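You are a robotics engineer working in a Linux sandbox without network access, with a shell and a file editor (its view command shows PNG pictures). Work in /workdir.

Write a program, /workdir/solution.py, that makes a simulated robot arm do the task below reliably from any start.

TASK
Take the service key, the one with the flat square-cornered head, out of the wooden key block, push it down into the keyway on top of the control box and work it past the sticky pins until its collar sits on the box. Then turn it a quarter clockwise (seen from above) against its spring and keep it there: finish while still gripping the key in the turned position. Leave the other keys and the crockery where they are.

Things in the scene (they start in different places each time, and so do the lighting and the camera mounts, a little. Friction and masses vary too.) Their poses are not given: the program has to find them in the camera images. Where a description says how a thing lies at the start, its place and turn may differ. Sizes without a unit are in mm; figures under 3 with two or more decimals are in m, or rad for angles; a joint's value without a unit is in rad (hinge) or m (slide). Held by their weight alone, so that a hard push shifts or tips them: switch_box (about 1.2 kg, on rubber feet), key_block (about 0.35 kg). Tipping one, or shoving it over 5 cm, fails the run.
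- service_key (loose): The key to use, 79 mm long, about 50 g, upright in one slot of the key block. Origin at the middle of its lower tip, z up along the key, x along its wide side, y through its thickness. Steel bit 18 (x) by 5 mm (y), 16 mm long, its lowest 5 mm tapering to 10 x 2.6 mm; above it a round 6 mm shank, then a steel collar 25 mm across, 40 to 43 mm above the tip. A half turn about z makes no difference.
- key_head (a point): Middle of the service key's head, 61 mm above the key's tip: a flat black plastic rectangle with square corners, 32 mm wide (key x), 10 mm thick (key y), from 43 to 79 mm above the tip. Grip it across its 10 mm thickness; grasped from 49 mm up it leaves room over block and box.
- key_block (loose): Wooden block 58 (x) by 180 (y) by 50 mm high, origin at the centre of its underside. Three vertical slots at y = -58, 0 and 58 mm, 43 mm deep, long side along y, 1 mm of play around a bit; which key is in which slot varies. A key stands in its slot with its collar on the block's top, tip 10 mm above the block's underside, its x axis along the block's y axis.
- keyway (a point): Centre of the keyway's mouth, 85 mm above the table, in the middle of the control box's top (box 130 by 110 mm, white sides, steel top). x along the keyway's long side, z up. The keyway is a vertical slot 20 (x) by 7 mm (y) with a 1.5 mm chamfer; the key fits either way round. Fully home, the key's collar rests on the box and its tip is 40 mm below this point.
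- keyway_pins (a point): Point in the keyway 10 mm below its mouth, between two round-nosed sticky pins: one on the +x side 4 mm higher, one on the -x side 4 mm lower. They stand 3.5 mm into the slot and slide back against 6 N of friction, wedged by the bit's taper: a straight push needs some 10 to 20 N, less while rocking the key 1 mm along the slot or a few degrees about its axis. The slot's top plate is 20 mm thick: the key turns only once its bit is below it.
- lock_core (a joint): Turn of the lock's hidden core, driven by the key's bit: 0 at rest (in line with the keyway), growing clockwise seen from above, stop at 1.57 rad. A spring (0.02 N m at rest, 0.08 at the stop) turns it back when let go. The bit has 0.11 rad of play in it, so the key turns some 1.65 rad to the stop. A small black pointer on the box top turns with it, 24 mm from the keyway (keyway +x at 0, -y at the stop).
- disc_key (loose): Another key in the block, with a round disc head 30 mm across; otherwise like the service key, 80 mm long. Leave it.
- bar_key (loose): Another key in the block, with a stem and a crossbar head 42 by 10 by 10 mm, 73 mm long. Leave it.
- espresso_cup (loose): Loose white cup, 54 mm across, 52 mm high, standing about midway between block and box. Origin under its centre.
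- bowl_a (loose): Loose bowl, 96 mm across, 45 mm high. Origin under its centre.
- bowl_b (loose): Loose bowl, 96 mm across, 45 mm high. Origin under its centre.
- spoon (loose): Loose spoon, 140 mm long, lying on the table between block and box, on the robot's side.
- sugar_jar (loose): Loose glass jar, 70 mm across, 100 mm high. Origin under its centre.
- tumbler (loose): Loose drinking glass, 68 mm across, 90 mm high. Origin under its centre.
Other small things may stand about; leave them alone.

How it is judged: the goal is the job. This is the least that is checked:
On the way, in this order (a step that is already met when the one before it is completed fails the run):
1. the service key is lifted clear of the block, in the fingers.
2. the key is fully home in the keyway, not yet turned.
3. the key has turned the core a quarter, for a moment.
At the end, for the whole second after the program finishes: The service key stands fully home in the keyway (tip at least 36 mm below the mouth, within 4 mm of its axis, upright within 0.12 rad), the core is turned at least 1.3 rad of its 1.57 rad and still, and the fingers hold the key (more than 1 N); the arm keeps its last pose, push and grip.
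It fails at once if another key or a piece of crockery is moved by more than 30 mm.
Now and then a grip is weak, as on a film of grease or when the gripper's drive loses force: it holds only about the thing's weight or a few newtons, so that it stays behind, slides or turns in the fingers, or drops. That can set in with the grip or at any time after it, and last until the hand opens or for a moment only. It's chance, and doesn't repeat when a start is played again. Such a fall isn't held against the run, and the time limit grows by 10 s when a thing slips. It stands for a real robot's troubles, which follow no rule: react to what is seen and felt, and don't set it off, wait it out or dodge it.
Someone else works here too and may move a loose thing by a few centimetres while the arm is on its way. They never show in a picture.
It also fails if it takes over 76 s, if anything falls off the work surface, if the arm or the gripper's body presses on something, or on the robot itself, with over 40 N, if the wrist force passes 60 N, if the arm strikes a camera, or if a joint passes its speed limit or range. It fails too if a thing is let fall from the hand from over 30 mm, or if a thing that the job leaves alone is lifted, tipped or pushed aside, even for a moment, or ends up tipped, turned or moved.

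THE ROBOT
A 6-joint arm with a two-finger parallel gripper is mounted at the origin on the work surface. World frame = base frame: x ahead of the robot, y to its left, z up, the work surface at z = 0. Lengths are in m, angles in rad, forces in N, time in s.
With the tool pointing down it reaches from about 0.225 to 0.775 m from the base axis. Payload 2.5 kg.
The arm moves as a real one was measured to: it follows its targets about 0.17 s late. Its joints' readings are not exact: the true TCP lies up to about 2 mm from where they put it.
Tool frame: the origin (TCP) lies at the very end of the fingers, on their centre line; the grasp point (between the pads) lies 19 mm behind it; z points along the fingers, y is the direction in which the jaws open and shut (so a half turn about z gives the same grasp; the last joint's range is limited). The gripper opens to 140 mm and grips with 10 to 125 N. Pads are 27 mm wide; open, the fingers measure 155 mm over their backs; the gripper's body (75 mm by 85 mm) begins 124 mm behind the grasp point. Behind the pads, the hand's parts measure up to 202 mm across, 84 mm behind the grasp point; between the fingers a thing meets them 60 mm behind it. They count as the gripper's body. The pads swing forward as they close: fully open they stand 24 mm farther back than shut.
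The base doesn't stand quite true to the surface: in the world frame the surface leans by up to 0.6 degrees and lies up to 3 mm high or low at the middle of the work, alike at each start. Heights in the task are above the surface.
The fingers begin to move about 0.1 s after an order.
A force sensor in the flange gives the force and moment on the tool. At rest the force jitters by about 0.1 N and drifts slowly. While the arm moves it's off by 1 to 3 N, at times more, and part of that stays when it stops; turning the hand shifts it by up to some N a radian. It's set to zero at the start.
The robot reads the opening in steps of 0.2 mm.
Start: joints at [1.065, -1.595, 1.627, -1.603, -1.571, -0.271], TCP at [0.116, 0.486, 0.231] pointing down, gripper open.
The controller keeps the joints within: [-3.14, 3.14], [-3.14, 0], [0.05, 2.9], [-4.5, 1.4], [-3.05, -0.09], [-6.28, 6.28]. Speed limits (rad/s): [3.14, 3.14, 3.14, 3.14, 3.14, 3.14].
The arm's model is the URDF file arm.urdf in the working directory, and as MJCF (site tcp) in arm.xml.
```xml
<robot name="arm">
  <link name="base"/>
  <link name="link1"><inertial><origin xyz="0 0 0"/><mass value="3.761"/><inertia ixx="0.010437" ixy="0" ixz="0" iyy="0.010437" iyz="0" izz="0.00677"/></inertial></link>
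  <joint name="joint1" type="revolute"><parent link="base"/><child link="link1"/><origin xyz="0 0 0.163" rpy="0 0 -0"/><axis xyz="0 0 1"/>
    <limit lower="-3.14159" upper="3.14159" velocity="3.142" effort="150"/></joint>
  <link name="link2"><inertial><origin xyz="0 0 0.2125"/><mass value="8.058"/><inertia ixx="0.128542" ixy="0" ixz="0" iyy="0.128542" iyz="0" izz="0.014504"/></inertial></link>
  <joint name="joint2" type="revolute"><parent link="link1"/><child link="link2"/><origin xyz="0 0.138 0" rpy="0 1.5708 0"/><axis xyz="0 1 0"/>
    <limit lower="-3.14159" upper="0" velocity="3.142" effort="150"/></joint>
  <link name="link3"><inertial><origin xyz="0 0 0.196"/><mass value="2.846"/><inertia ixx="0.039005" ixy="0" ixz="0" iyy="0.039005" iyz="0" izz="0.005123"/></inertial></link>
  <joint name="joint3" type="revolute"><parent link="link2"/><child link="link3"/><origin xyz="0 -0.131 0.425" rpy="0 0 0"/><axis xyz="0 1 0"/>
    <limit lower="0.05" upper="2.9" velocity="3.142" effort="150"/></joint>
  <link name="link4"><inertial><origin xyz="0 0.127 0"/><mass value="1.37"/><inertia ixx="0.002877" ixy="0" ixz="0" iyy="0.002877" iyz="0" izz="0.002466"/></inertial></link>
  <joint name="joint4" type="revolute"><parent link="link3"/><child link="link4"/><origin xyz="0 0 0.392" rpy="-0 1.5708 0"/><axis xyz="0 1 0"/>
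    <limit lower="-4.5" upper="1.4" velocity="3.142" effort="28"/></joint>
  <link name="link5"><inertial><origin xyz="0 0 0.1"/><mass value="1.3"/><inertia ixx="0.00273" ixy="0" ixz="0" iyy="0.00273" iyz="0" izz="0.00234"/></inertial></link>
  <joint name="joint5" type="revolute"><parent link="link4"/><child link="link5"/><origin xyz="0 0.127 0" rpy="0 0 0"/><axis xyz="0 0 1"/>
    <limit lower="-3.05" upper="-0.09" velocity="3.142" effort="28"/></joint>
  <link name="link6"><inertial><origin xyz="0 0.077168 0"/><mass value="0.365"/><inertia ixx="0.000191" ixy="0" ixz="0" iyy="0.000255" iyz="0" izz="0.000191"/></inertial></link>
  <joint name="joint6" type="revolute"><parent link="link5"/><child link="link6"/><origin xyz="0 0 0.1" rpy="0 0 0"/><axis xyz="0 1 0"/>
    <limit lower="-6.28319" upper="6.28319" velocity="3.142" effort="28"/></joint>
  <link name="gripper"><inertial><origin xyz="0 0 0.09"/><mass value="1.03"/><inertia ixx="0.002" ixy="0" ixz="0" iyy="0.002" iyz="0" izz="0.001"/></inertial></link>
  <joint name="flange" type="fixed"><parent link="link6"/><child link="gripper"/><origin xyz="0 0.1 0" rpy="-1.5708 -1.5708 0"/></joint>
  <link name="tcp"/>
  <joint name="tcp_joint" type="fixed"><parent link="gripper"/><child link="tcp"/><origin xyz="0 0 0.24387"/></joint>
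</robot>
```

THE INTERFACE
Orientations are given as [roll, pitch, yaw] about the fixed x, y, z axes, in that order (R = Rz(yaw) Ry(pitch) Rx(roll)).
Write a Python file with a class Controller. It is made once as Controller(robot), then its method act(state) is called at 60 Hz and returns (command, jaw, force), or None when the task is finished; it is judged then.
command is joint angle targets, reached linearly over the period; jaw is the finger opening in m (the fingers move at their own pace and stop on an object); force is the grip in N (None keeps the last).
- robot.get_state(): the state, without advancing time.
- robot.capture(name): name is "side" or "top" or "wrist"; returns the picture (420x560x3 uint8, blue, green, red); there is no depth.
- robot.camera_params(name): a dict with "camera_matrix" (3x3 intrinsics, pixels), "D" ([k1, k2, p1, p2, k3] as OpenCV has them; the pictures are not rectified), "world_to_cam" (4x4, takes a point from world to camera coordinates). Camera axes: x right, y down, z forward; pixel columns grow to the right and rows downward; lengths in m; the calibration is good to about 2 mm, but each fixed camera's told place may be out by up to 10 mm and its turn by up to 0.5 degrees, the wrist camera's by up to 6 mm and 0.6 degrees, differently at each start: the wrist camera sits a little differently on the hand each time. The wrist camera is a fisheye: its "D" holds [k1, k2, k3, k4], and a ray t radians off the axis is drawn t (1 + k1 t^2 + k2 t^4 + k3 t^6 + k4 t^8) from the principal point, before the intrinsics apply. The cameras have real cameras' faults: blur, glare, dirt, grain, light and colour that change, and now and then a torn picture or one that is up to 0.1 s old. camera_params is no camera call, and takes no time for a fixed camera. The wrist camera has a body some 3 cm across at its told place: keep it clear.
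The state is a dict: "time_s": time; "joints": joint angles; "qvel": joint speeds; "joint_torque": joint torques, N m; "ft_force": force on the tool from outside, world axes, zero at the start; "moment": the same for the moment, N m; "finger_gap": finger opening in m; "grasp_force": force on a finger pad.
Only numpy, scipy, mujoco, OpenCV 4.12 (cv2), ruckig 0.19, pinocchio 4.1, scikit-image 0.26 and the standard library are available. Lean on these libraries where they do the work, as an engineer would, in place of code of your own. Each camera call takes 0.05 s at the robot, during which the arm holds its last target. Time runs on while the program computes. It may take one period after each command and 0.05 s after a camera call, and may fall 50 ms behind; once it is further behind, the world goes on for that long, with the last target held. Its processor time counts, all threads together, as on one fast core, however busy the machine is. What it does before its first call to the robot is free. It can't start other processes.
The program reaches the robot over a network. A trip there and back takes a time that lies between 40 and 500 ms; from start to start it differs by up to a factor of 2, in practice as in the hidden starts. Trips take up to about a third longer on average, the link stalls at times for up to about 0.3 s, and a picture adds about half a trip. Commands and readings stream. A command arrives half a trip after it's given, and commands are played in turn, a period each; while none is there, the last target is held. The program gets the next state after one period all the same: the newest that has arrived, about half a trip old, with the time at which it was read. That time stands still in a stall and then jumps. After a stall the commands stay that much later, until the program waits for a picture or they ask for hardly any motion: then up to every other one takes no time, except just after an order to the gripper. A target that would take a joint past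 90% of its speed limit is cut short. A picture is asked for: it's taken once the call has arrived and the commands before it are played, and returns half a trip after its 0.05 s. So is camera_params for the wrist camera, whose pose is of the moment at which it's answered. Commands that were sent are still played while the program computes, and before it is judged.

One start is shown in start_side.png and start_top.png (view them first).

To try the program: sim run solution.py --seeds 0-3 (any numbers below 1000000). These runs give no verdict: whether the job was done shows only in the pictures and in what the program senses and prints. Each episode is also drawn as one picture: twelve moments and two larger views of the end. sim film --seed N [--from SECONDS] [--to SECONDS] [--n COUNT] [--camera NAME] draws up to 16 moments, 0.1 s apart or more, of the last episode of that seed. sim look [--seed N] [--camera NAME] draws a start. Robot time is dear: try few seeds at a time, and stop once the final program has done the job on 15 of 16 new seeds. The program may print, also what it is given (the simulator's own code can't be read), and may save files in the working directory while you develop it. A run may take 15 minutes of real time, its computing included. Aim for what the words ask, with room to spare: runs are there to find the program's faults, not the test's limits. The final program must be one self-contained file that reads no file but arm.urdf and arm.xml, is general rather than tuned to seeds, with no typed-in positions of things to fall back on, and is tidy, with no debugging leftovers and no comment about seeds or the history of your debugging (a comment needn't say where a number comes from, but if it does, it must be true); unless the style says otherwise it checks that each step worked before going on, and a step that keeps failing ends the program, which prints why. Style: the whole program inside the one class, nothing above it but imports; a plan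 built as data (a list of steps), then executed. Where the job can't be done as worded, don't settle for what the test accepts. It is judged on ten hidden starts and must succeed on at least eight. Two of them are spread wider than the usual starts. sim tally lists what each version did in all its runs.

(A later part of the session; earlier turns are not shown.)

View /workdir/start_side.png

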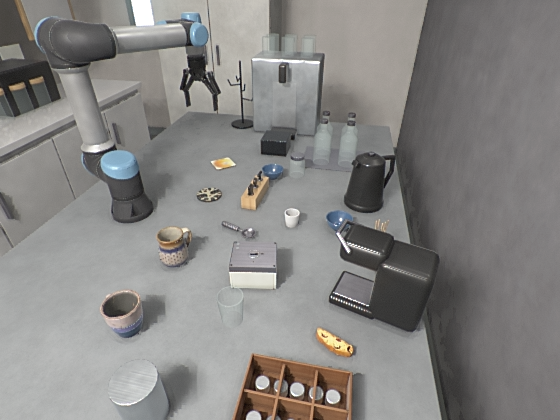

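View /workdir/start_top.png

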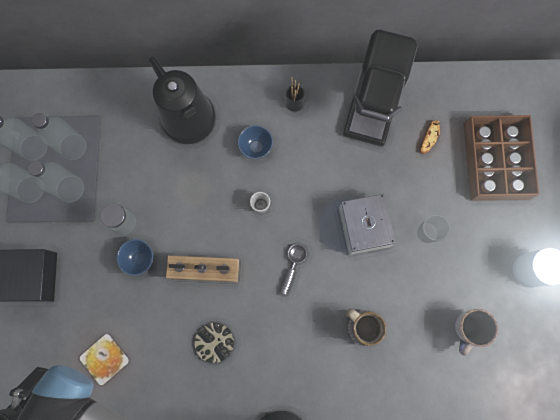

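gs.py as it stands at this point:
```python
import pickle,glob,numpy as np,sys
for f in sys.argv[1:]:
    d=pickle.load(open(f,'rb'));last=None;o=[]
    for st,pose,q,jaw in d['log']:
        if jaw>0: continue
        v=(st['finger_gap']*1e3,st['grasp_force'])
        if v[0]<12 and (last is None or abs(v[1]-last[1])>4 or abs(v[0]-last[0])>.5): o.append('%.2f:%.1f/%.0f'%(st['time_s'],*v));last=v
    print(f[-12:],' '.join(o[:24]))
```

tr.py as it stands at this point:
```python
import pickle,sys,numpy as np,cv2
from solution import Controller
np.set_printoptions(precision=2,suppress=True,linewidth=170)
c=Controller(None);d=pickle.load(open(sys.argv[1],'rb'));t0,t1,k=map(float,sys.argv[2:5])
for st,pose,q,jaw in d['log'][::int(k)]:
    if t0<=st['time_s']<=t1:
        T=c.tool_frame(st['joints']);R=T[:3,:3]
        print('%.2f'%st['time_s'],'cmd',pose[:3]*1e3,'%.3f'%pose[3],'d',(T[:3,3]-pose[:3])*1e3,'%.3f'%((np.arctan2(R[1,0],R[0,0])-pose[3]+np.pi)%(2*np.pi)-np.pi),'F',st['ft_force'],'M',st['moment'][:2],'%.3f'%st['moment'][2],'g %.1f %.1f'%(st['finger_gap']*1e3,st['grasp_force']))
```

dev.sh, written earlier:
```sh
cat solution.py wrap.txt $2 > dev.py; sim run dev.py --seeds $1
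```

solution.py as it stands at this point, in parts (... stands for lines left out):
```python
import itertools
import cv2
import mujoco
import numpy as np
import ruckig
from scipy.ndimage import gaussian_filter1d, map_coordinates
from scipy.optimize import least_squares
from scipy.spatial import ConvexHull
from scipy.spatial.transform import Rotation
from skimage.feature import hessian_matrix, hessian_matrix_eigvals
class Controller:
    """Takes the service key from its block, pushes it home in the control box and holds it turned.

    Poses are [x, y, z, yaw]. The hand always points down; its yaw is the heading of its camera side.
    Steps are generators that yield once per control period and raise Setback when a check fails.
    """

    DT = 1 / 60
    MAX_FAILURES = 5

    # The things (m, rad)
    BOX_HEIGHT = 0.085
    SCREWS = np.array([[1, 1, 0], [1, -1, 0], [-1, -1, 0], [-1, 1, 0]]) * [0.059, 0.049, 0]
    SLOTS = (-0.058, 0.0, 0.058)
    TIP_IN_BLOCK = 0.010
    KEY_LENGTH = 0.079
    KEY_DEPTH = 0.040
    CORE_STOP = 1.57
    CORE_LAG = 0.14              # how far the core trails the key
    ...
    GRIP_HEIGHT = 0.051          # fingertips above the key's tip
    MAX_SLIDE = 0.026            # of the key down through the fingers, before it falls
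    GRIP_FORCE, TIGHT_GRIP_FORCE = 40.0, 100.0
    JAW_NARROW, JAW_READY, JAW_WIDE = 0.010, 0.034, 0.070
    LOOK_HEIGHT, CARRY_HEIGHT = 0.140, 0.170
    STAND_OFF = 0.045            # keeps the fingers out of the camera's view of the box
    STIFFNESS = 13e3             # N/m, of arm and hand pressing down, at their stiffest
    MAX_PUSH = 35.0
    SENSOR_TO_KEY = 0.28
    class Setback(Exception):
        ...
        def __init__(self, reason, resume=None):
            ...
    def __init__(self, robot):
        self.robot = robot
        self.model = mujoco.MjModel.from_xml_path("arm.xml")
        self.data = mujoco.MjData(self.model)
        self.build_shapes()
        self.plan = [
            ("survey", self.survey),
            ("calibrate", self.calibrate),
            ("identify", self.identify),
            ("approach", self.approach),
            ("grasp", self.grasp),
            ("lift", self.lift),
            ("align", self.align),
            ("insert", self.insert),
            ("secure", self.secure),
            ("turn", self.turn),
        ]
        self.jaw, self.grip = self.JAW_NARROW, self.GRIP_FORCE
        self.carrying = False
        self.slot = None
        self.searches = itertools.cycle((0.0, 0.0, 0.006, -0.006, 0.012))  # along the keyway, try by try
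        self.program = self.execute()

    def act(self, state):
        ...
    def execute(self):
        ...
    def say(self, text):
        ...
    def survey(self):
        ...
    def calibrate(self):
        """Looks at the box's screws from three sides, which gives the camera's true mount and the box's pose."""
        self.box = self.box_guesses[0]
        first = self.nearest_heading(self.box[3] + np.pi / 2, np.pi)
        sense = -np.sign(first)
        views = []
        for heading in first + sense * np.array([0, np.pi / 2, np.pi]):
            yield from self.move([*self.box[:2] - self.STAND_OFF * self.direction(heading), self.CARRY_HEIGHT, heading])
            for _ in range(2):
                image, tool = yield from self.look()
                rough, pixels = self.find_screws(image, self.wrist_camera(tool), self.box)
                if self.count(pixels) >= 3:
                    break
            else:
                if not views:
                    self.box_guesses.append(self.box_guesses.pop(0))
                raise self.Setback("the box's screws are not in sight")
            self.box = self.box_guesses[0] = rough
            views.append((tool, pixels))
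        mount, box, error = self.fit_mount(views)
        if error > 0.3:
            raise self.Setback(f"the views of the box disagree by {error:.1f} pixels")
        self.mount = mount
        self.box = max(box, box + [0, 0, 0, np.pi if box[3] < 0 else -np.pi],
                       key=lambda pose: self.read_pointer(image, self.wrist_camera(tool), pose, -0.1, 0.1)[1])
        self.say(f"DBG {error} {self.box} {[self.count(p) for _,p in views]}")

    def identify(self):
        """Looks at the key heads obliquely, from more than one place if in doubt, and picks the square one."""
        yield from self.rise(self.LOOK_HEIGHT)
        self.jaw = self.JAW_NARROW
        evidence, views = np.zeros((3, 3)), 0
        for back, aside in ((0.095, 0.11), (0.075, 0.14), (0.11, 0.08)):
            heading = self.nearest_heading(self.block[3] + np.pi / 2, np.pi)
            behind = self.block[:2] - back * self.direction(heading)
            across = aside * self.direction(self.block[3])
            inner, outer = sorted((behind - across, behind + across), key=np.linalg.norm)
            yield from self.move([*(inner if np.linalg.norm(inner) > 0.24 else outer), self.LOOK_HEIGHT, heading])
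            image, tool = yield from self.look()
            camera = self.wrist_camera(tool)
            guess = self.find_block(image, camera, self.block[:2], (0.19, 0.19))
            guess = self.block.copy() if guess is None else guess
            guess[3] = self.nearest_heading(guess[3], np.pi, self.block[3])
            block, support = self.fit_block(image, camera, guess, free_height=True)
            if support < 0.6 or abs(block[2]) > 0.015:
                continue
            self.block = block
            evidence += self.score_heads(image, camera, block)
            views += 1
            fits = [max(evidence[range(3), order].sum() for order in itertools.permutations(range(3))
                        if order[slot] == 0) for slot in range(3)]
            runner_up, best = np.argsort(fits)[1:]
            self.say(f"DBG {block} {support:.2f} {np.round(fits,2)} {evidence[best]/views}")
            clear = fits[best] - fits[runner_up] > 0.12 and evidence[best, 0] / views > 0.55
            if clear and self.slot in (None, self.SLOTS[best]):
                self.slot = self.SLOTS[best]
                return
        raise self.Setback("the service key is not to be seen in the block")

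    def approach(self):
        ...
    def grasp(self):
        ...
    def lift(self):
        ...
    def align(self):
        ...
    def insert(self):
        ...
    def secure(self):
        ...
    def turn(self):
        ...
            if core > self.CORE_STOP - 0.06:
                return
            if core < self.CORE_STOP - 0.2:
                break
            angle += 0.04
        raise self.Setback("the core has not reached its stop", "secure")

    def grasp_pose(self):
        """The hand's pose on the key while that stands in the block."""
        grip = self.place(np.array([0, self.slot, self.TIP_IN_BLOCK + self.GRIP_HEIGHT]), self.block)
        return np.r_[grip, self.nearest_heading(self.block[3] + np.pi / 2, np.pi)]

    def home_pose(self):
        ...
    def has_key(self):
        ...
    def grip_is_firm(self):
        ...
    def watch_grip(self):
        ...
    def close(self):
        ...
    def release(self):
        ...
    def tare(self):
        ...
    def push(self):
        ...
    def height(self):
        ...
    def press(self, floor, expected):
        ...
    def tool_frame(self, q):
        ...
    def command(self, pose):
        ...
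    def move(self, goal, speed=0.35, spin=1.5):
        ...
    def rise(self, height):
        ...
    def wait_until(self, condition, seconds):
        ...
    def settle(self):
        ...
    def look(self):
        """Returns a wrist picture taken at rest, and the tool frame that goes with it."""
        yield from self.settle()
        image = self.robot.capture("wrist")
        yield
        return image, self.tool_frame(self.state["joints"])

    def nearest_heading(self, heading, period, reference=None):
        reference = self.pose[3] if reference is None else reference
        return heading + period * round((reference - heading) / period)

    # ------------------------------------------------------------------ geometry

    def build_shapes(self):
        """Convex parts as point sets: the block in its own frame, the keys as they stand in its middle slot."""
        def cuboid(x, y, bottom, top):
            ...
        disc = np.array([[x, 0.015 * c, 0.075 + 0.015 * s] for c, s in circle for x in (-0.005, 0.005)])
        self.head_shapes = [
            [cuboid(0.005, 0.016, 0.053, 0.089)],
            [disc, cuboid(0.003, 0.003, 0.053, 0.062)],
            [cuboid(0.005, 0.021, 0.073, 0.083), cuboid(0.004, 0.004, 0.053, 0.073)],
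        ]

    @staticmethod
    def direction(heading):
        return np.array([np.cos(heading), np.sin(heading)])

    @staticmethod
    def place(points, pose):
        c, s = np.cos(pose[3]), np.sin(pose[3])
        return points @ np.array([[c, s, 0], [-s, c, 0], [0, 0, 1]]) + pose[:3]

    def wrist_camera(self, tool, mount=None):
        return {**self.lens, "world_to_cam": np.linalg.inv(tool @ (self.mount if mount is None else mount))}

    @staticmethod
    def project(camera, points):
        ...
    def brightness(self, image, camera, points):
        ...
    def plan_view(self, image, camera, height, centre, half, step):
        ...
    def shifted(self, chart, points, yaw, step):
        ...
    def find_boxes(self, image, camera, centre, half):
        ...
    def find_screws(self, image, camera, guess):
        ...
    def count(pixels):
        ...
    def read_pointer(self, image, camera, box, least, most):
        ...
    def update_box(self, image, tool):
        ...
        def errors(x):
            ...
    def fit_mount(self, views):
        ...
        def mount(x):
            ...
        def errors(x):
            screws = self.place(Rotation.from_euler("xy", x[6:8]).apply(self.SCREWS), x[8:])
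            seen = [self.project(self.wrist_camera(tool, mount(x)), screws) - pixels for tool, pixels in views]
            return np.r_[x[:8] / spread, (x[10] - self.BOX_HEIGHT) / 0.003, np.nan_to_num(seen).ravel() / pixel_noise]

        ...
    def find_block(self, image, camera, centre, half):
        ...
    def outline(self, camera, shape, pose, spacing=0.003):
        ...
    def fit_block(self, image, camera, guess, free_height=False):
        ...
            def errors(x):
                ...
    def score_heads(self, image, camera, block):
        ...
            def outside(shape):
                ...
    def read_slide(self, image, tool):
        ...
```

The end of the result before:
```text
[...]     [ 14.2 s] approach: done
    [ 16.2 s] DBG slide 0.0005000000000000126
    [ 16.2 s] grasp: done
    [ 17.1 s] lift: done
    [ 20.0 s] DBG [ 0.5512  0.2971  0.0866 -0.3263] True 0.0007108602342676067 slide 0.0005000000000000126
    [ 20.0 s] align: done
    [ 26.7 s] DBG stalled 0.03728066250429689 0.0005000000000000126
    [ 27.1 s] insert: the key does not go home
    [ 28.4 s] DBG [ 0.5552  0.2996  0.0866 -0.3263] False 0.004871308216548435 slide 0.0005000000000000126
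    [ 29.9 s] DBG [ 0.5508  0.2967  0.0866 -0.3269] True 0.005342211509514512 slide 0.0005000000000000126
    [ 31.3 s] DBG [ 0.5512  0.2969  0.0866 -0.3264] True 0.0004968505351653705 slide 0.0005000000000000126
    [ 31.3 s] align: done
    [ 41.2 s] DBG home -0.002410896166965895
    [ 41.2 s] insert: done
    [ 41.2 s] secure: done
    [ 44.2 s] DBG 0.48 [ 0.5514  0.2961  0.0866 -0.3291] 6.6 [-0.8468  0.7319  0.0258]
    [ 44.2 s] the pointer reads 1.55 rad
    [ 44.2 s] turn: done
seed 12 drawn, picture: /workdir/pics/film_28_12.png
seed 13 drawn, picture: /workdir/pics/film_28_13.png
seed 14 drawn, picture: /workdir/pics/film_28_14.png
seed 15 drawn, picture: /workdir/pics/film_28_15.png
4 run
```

```bash
cd /workdir; python3 gs.py data/r_*; python3 tr.py data/r_1799221855.579.pkl 41 44.5 15;  python3 tr.py data/r_1799221855.659.pkl 17.4 18.6 4; python3 - <<'E'
import pickle,cv2,numpy as np
d=pickle.load(open('/workdir/data/r_1799221855.659.pkl','rb'));e=pickle.load(open('/workdir/data/r_1799221855.395.pkl','rb'))
cv2.imwrite('/workdir/m.png',np.vstack([np.hstack([d['shots'][i]['img'] for i in (1,-2,-1)]),np.hstack([e['shots'][i]['img'] for i in (4,6,10)])]))
E
```

View /workdir/m.png

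View /workdir/pics/film_28_13.png

```text
1855.395.pkl 18.63:9.7/5 18.65:8.5/40
1855.544.pkl 15.17:11.7/0 15.18:8.1/32 15.20:7.6/41 33.53:11.7/0 33.55:8.3/38
1855.579.pkl 14.97:9.7/5 14.99:8.5/40
1855.659.pkl 14.91:9.7/5 14.93:8.3/40 17.92:9.2/22 18.25:8.1/0
41.17 cmd [551.06 296.94  94.66] -0.326 d [0.35 0.03 0.53] -0.000 F [ 0.88 -3.24  6.  ] M [-0.1   0.05] -0.090 g 8.5 41.0
41.42 cmd [551.06 296.94  94.66] -0.401 d [0.35 0.02 0.52] 0.075 F [ 1.11 -3.58  6.31] M [-0.1   0.02] -0.084 g 8.5 41.0
41.67 cmd [551.06 296.94  94.66] -0.643 d [0.29 0.01 0.52] 0.292 F [-0.15 -2.96  5.66] M [-0.15  0.22] -0.067 g 8.5 41.0
41.92 cmd [551.06 296.94  94.66] -0.893 d [ 0.19 -0.15  0.51] 0.362 F [-2.07 -4.91  7.29] M [-0.67  0.66] -0.023 g 8.5 41.1
42.17 cmd [551.06 296.94  94.66] -1.143 d [ 0.2  -0.18  0.52] 0.367 F [-2.21 -5.02  7.25] M [-0.72  0.68] -0.034 g 8.5 41.1
42.42 cmd [551.06 296.94  94.66] -1.393 d [ 0.18 -0.21  0.5 ] 0.367 F [-2.62 -5.67  6.69] M [-0.79  0.71] -0.021 g 8.5 41.1
42.67 cmd [551.06 296.94  94.66] -1.643 d [ 0.19 -0.22  0.51] 0.367 F [-3.83 -5.83  6.93] M [-0.84  0.71] -0.021 g 8.5 41.1
42.92 cmd [551.06 296.94  94.66] -1.893 d [ 0.17 -0.23  0.51] 0.367 F [-2.76 -6.48  7.85] M [-0.9   0.73] -0.007 g 8.5 41.1
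43.17 cmd [551.06 296.94  94.66] -2.034 d [ 0.17 -0.25  0.51] 0.258 F [-3.17 -6.16  7.38] M [-0.92  0.77] 0.021 g 8.5 41.1
43.42 cmd [551.06 296.94  94.66] -2.036 d [ 0.16 -0.23  0.47] 0.053 F [-5.72 -5.97  7.81] M [-0.89  0.72] 0.007 g 8.5 41.2
43.67 cmd [551.06 296.94  94.66] -2.036 d [ 0.16 -0.21  0.51] 0.004 F [-4.1  -4.56  7.8 ] M [-0.87  0.72] 0.022 g 8.5 41.2
17.42 cmd [535.71 -29.34 170.  ] -1.266 d [ 6.56 85.05 -0.04] -0.400 F [5.51 1.15 0.8 ] M [ 0.15 -0.02] -0.166 g 8.3 40.4
17.48 cmd [534.15 -50.51 170.  ] -1.166 d [ 6.92 87.75 -0.05] -0.413 F [5.17 0.41 0.6 ] M [ 0.09 -0.01] -0.154 g 8.3 40.4
17.55 cmd [532.6  -71.68 170.  ] -1.066 d [ 7.15 89.01 -0.05] -0.420 F [ 5.51  0.73 -0.53] M [ 0.04 -0.02] -0.172 g 8.3 40.4
17.62 cmd [531.05 -92.85 170.  ] -0.966 d [ 7.34 89.59  0.03] -0.423 F [7.07 0.63 0.18] M [ 0.02 -0.02] -0.160 g 8.3 40.4
17.68 cmd [ 529.5  -114.03  170.  ] -0.866 d [ 7.37 89.89 -0.02] -0.425 F [ 6.07  1.52 -0.87] M [ 0.02 -0.01] -0.168 g 8.3 40.4
17.75 cmd [ 527.95 -135.2   170.  ] -0.766 d [ 7.41 90.04 -0.  ] -0.425 F [ 5.14 -1.31  0.54] M [ 0.03 -0.  ] -0.147 g 8.3 40.4
17.82 cmd [ 526.4  -156.37  170.  ] -0.666 d [ 7.42 90.15 -0.05] -0.426 F [ 2.08  1.27 -0.42] M [ 0.03 -0.  ] -0.132 g 8.3 40.4
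17.88 cmd [ 524.85 -177.55  170.  ] -0.566 d [ 7.45 90.2  -0.02] -0.426 F [3.76 0.1  0.12] M [ 0.02 -0.  ] -0.134 g 8.3 40.4
17.95 cmd [ 523.31 -198.61  170.  ] -0.467 d [ 7.44 90.12 -0.07] -0.426 F [ 1.84  1.56 -0.52] M [ 0.   -0.01] -0.130 g 16.2 0.0
18.02 cmd [ 521.86 -218.38  170.  ] -0.374 d [ 7.37 88.7   0.03] -0.419 F [4.68 3.52 0.88] M [ 0.01 -0.01] -0.141 g 20.0 0.0
18.08 cmd [ 520.64 -235.09  170.  ] -0.295 d [ 7.06 84.27  0.07] -0.398 F [5.   1.67 1.35] M [ 0.01 -0.01] -0.143 g 20.0 0.0
18.15 cmd [ 519.73 -247.52  170.  ] -0.236 d [ 6.41 75.62  0.07] -0.357 F [5.06 1.9  1.11] M [0. 0.] -0.119 g 20.0 0.0
18.22 cmd [ 519.14 -255.51  170.  ] -0.198 d [ 5.45 63.    0.09] -0.298 F [ 2.92  1.35 -0.79] M [-0.05 -0.  ] -0.114 g 16.0 0.0
18.28 cmd [ 518.96 -257.83  170.  ] -0.187 d [ 4.15 46.2   0.05] -0.219 F [3.32 1.78 1.24] M [-0.11  0.  ] -0.103 g 1.3 0.0
18.35 cmd [ 518.73 -256.9   169.92] -0.183 d [ 3.01 28.83  0.09] -0.146 F [ 3.44  3.63 -0.23] M [-0.15 -0.01] -0.093 g 0.0 0.0
18.42 cmd [ 517.84 -253.39  169.62] -0.169 d [ 2.76 12.46  0.35] -0.100 F [ 5.21  2.52 -0.  ] M [-0.17  0.02] -0.089 g 0.0 0.0
18.48 cmd [ 515.94 -245.88  168.99] -0.138 d [ 3.84 -3.58  1.  ] -0.091 F [ 3.56  0.42 -0.39] M [-0.18  0.  ] -0.086 g 0.9 0.0
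18.55 cmd [ 512.96 -234.07  167.99] -0.090 d [  6.27 -19.55   1.9 ] -0.117 F [ 3.62  1.88 -0.28] M [-0.15 -0.01] -0.100 g 9.7 0.0
```

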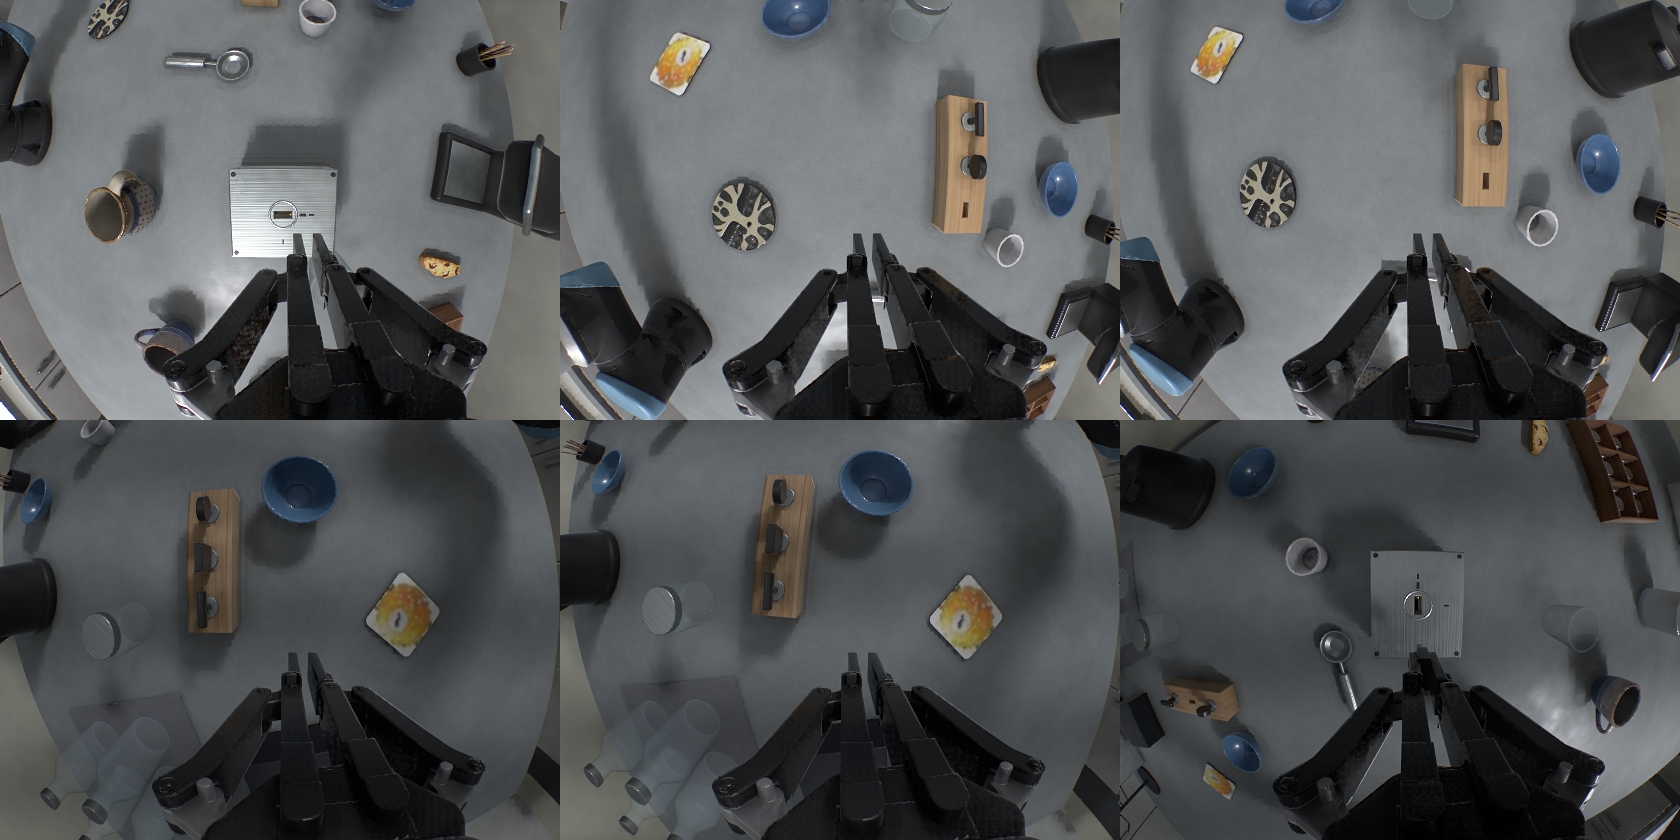

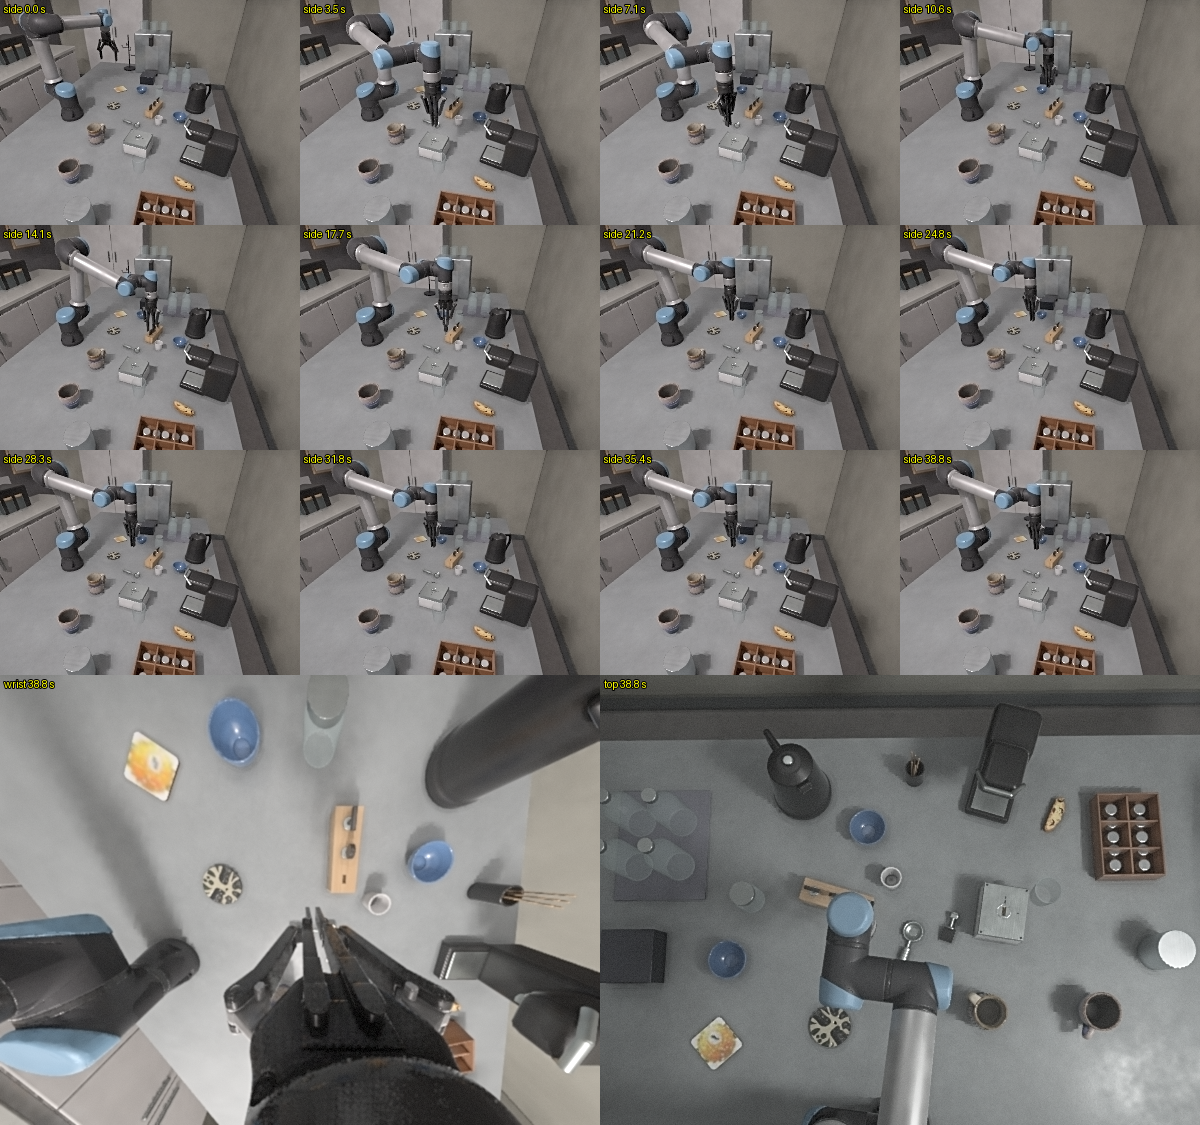

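```bash
cd /workdir; cat > edit3.py <<'E'
s=open('solution.py').read()
def rep(a,b):
    global s
    assert a in s,a
    s=s.replace(a,b)
rep('''        first = self.nearest_heading(self.box[3] + np.pi / 2, np.pi)
        sense = -np.sign(first)
        views = []
        for heading in first + sense * np.array([0, np.pi / 2, np.pi]):
''','''        last = self.nearest_heading(self.box[3] + np.pi / 2, np.pi, self.bearing_of_block())
        views = []
        for heading in last - np.sign(last) * np.array([np.pi, np.pi / 2, 0]):
''')
rep('''            heading = self.nearest_heading(self.block[3] + np.pi / 2, np.pi)
            behind''','''            heading = self.nearest_heading(self.block[3] + np.pi / 2, np.pi, self.bearing_of_block())
            behind''')
rep('''    def grasp_pose(self):''','''    def bearing_of_block(self):
        """From the box to the block. Looking that way keeps the hand over the low things between them."""
        return np.arctan2(self.block[1] - self.box[1], self.block[0] - self.box[0])

    def grasp_pose(self):''')
rep("np.r_[grip, self.nearest_heading(self.block[3] + np.pi / 2, np.pi)]","np.r_[grip, self.nearest_heading(self.block[3] + np.pi / 2, np.pi, self.pose[3])]")
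rep('''    def nearest_heading(self, heading, period, reference=None):
        reference = self.pose[3] if reference is None else reference
        return heading + period * round((reference - heading) / period)
''','''    @staticmethod
    def nearest_heading(heading, reference):
        """The heading, give or take half turns, that is nearest to the reference."""
        return heading + np.pi * round((reference - heading) / np.pi)
''')
s=s.replace("np.pi / 2, np.pi, self.","np.pi / 2, self.").replace("guess[3], np.pi, self.block[3]","guess[3], self.block[3]")
rep("MAX_FAILURES = 5","MAX_FAILURES = 4")
rep("(0.0, 0.0, 0.006, -0.006, 0.012))  # along the keyway, try by try","(0.0, 0.0, 0.006, -0.006))  # offsets along the keyway, try by try")
rep('''        self.box = max(box, box + [0, 0, 0, np.pi if box[3] < 0 else -np.pi],
                       key=lambda pose: self.read_pointer(image, self.wrist_camera(tool), pose, -0.1, 0.1)[1])
''','''
        # The screws look the same after a half turn; the pointer tells which way the box faces.
        def pointer_contrast(pose):
            return sum(self.read_pointer(image, self.wrist_camera(tool), pose, -0.1, 0.1)[1] for image, tool, _ in views)

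        self.box = max(box, box + [0, 0, 0, np.pi if box[3] < 0 else -np.pi], key=pointer_contrast)
''')
rep("views.append((tool, pixels))","views.append((image, tool, pixels))")
rep("for tool, pixels in views]","for _, tool, pixels in views]")
rep("[self.count(p) for _,p in views]}","[int(self.count(p)) for _,_,p in views]} {pointer_contrast(self.box):.2f} {pointer_contrast(self.box+[0,0,0,np.pi]):.2f}")
open('solution.py','w').write(s)
E
python3 edit3.py; mv data/r_* old; rmdir data/lock*
cat > inj.txt <<'E'

import os
Logged = Controller
class Controller(Logged):
    def __init__(s, robot):
        super().__init__(robot); s.done=set(); s.weak=False
        for k in range(4):
            try: os.mkdir(f'data/lock{k}'); s.mode=k; break
            except FileExistsError: pass
        print('MODE',s.mode)
    def once(s,k):
        if k in s.done: return False
        s.done.add(k); return True
    def survey(s):
        yield from super().survey()
        if s.mode==2:
            s.box_guesses[0][3]+=np.pi if s.box_guesses[0][3]<0 else -np.pi
            s.box_guesses.insert(0,s.box_guesses[0]*[1,0,1,0]+[-.05,0,0,0])
    def grasp(s):
        if s.mode==0 and s.once('g'): s.weak=True
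        yield from super().grasp()
    def align(s):
        if s.mode==1 and s.once('g'): s.weak=True
        yield from super().align()
    def turn(s):
        if s.mode==0 and s.once('t'): s.weak=True
        yield from super().turn()
    def act(s,st):
        if s.weak and s.jaw>0 and st['finger_gap']>.02 and s.state['finger_gap']<=.02: s.weak=False
        real=st['grasp_force']
        if s.weak: st=dict(st,grasp_force=real*.5)
        return super().act(st)
E
bash dev.sh 16-18 inj.txt; python3 gs.py data/r_*
```

```text
seed 16: ran (34.29 s, 0.23 s of it while the program computed)
  peaks (forces smoothed over 0.04 s; joint_speed as a share of its limit): {'wrist_N': 13.25, 'joint_speed': 0.49}; upsets: ['switch_box was moved 20 mm at 3.0 s']
  printed:
    MODE 1
    data/r_1799222095.907.pkl
    [  0.1 s] survey: done
    [  8.6 s] DBG 0.09401155643391623 [ 0.624  -0.2567  0.0856 -0.1095] [4, 4, 4] 2.16 -0.00
    [  8.6 s] calibrate: done
    [ 11.0 s] DBG [0.5626 0.2448 0.0009 0.2044] 1.00 [2.69 2.05 2.36] [0.8753 0.7748 0.5482]
    [ 11.0 s] identify: done
    [ 12.5 s] DBG [0.5621 0.2445 0.0009 0.2081] 0.98
    [ 14.0 s] approach: done
    [ 15.7 s] DBG slide -0.0009999999999999887
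    [ 15.7 s] grasp: done
    [ 16.5 s] lift: done
    [ 16.5 s] the grip weakens: tightening it
    [ 18.9 s] DBG [ 0.6239 -0.2565  0.0856 -0.1096] True 0.00026687670137725975 slide -0.0009999999999999887
    [ 18.9 s] align: done
    [ 26.9 s] DBG home -0.0005059870111322889
    [ 26.9 s] insert: done
    [ 26.9 s] taking a fresh grip
    [ 30.1 s] secure: done
    [ 32.9 s] DBG 0.57 [ 0.624  -0.2567  0.0856 -0.1104] 7.6 [0.1448 1.0062 0.0337]
    [ 32.9 s] the pointer reads 1.55 rad
    [ 32.9 s] turn: done
seed 17: ran (36.31 s, 0.3 s of it while the program computed)
  peaks (forces smoothed over 0.04 s; joint_speed as a share of its limit): {'wrist_N': 15.23, 'joint_speed': 0.5}
  printed:
    MODE 2
    data/r_1799222096.044.pkl
    [  0.1 s] survey: done
    [  4.0 s] calibrate: the box's screws are not in sight
    [  9.9 s] DBG 0.05452447787430985 [ 0.5913  0.0477  0.0866 -0.1079] [4, 4, 4] 1.76 0.02
    [  9.9 s] calibrate: done
    [ 11.8 s] DBG [ 0.5973 -0.2294 -0.004   0.0476] 0.69 [2.57 2.39 2.  ] [0.8298 0.7537 0.5506]
    [ 11.8 s] identify: done
    [ 13.6 s] DBG [ 0.5984 -0.227  -0.004   0.0558] 0.83
    [ 15.0 s] approach: done
    [ 16.8 s] DBG slide 0.001000000000000013
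    [ 16.8 s] grasp: done
    [ 17.6 s] lift: done
    [ 19.8 s] DBG [ 0.5914  0.0485  0.0866 -0.1064] True 0.0008277157318563659 slide 0.001000000000000013
    [ 19.8 s] align: done
    [ 28.7 s] DBG home -0.004198476418265651
    [ 28.7 s] insert: done
    [ 28.7 s] taking a fresh grip
    [ 32.1 s] secure: done
    [ 34.9 s] DBG 0.50 [ 0.5925  0.047   0.0866 -0.1089] 8.1 [-0.6301  1.0524  0.166 ]
    [ 34.9 s] the pointer reads 1.57 rad
    [ 34.9 s] turn: done
seed 18: ran (60.15 s, 0.47 s of it while the program computed)
  peaks (forces smoothed over 0.04 s; joint_speed as a share of its limit): {'wrist_N': 11.48, 'joint_speed': 0.5}; upsets: ['switch_box was moved 35 mm at 3.4 s']
  printed:
    MODE 0
    data/r_1799222095.687.pkl
    [  0.1 s] survey: done
    [  8.7 s] DBG 0.07891073913227344 [ 0.7422 -0.0569  0.0861 -0.2954] [4, 4, 4] 1.73 0.01
    [  8.7 s] calibrate: done
    [ 10.9 s] DBG [0.5008 0.1642 0.0001 0.0388] 0.97 [2.41 2.68 2.07] [0.8817 0.7762 0.5913]
    [ 10.9 s] identify: done
    [ 12.4 s] DBG [0.5    0.1639 0.0001 0.0411] 0.98
    [ 13.8 s] approach: done
    [ 16.5 s] DBG slide 0.012000000000000023
    [ 20.2 s] grasp: the grip on the key is not sound
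    [ 21.5 s] DBG [0.5    0.1638 0.0001 0.0411] 0.98
    [ 22.9 s] approach: done
    [ 24.6 s] DBG slide -0.011999999999999999
    [ 28.2 s] grasp: the grip on the key is not sound
    [ 29.5 s] DBG [0.5    0.1638 0.0001 0.041 ] 0.98
    [ 30.9 s] approach: done
    [ 32.6 s] DBG slide 1.214306433183765e-17
    [ 32.6 s] grasp: done
    [ 33.4 s] lift: done
    [ 35.9 s] DBG [ 0.7422 -0.0568  0.0861 -0.2959] True 0.00014581742868986867 slide -0.0014999999999999892
    [ 35.9 s] align: done
    [ 43.9 s] DBG home -0.0014934286593658586
    [ 43.9 s] insert: done
    [ 43.9 s] secure: done
    [ 46.7 s] DBG 0.52 [ 0.7423 -0.057   0.0861 -0.298 ] 7.3 [-0.3297  0.6177  0.0064]
    [ 46.7 s] turn: the grip has gone weak
    [ 46.7 s] taking a fresh grip
    [ 52.7 s] secure: the key gives way in the fingers
    [ 52.7 s] taking a fresh grip
    [ 56.0 s] secure: done
    [ 58.7 s] DBG 0.51 [ 0.7423 -0.057   0.0861 -0.2985] 6.9 [-0.2514  0.8038 -0.0359]
    [ 58.7 s] the pointer reads 1.55 rad
    [ 58.7 s] turn: done
seed 16 drawn, picture: /workdir/pics/film_31_16.png
seed 17 drawn, picture: /workdir/pics/film_31_17.png
seed 18 drawn, picture: /workdir/pics/film_31_18.png
3 run
2095.687.pkl 14.47:9.5/2 14.48:8.3/20 14.73:9.2/10 14.75:9.5/6 14.80:9.9/2 23.55:8.3/40 31.57:9.7/4 31.58:8.3/40 43.96:8.3/21 50.69:9.7/4 50.71:8.1/40 50.92:8.8/29 50.94:9.2/18 50.96:9.5/11 54.34:9.5/4 54.36:8.1/40
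2095.907.pkl 14.61:11.7/0 14.62:8.3/40 16.52:8.3/20 16.65:5.8/50 28.44:11.7/0 28.46:8.1/38
2096.044.pkl 15.69:9.7/5 15.71:8.5/40 30.45:9.7/4 30.47:8.1/41
```

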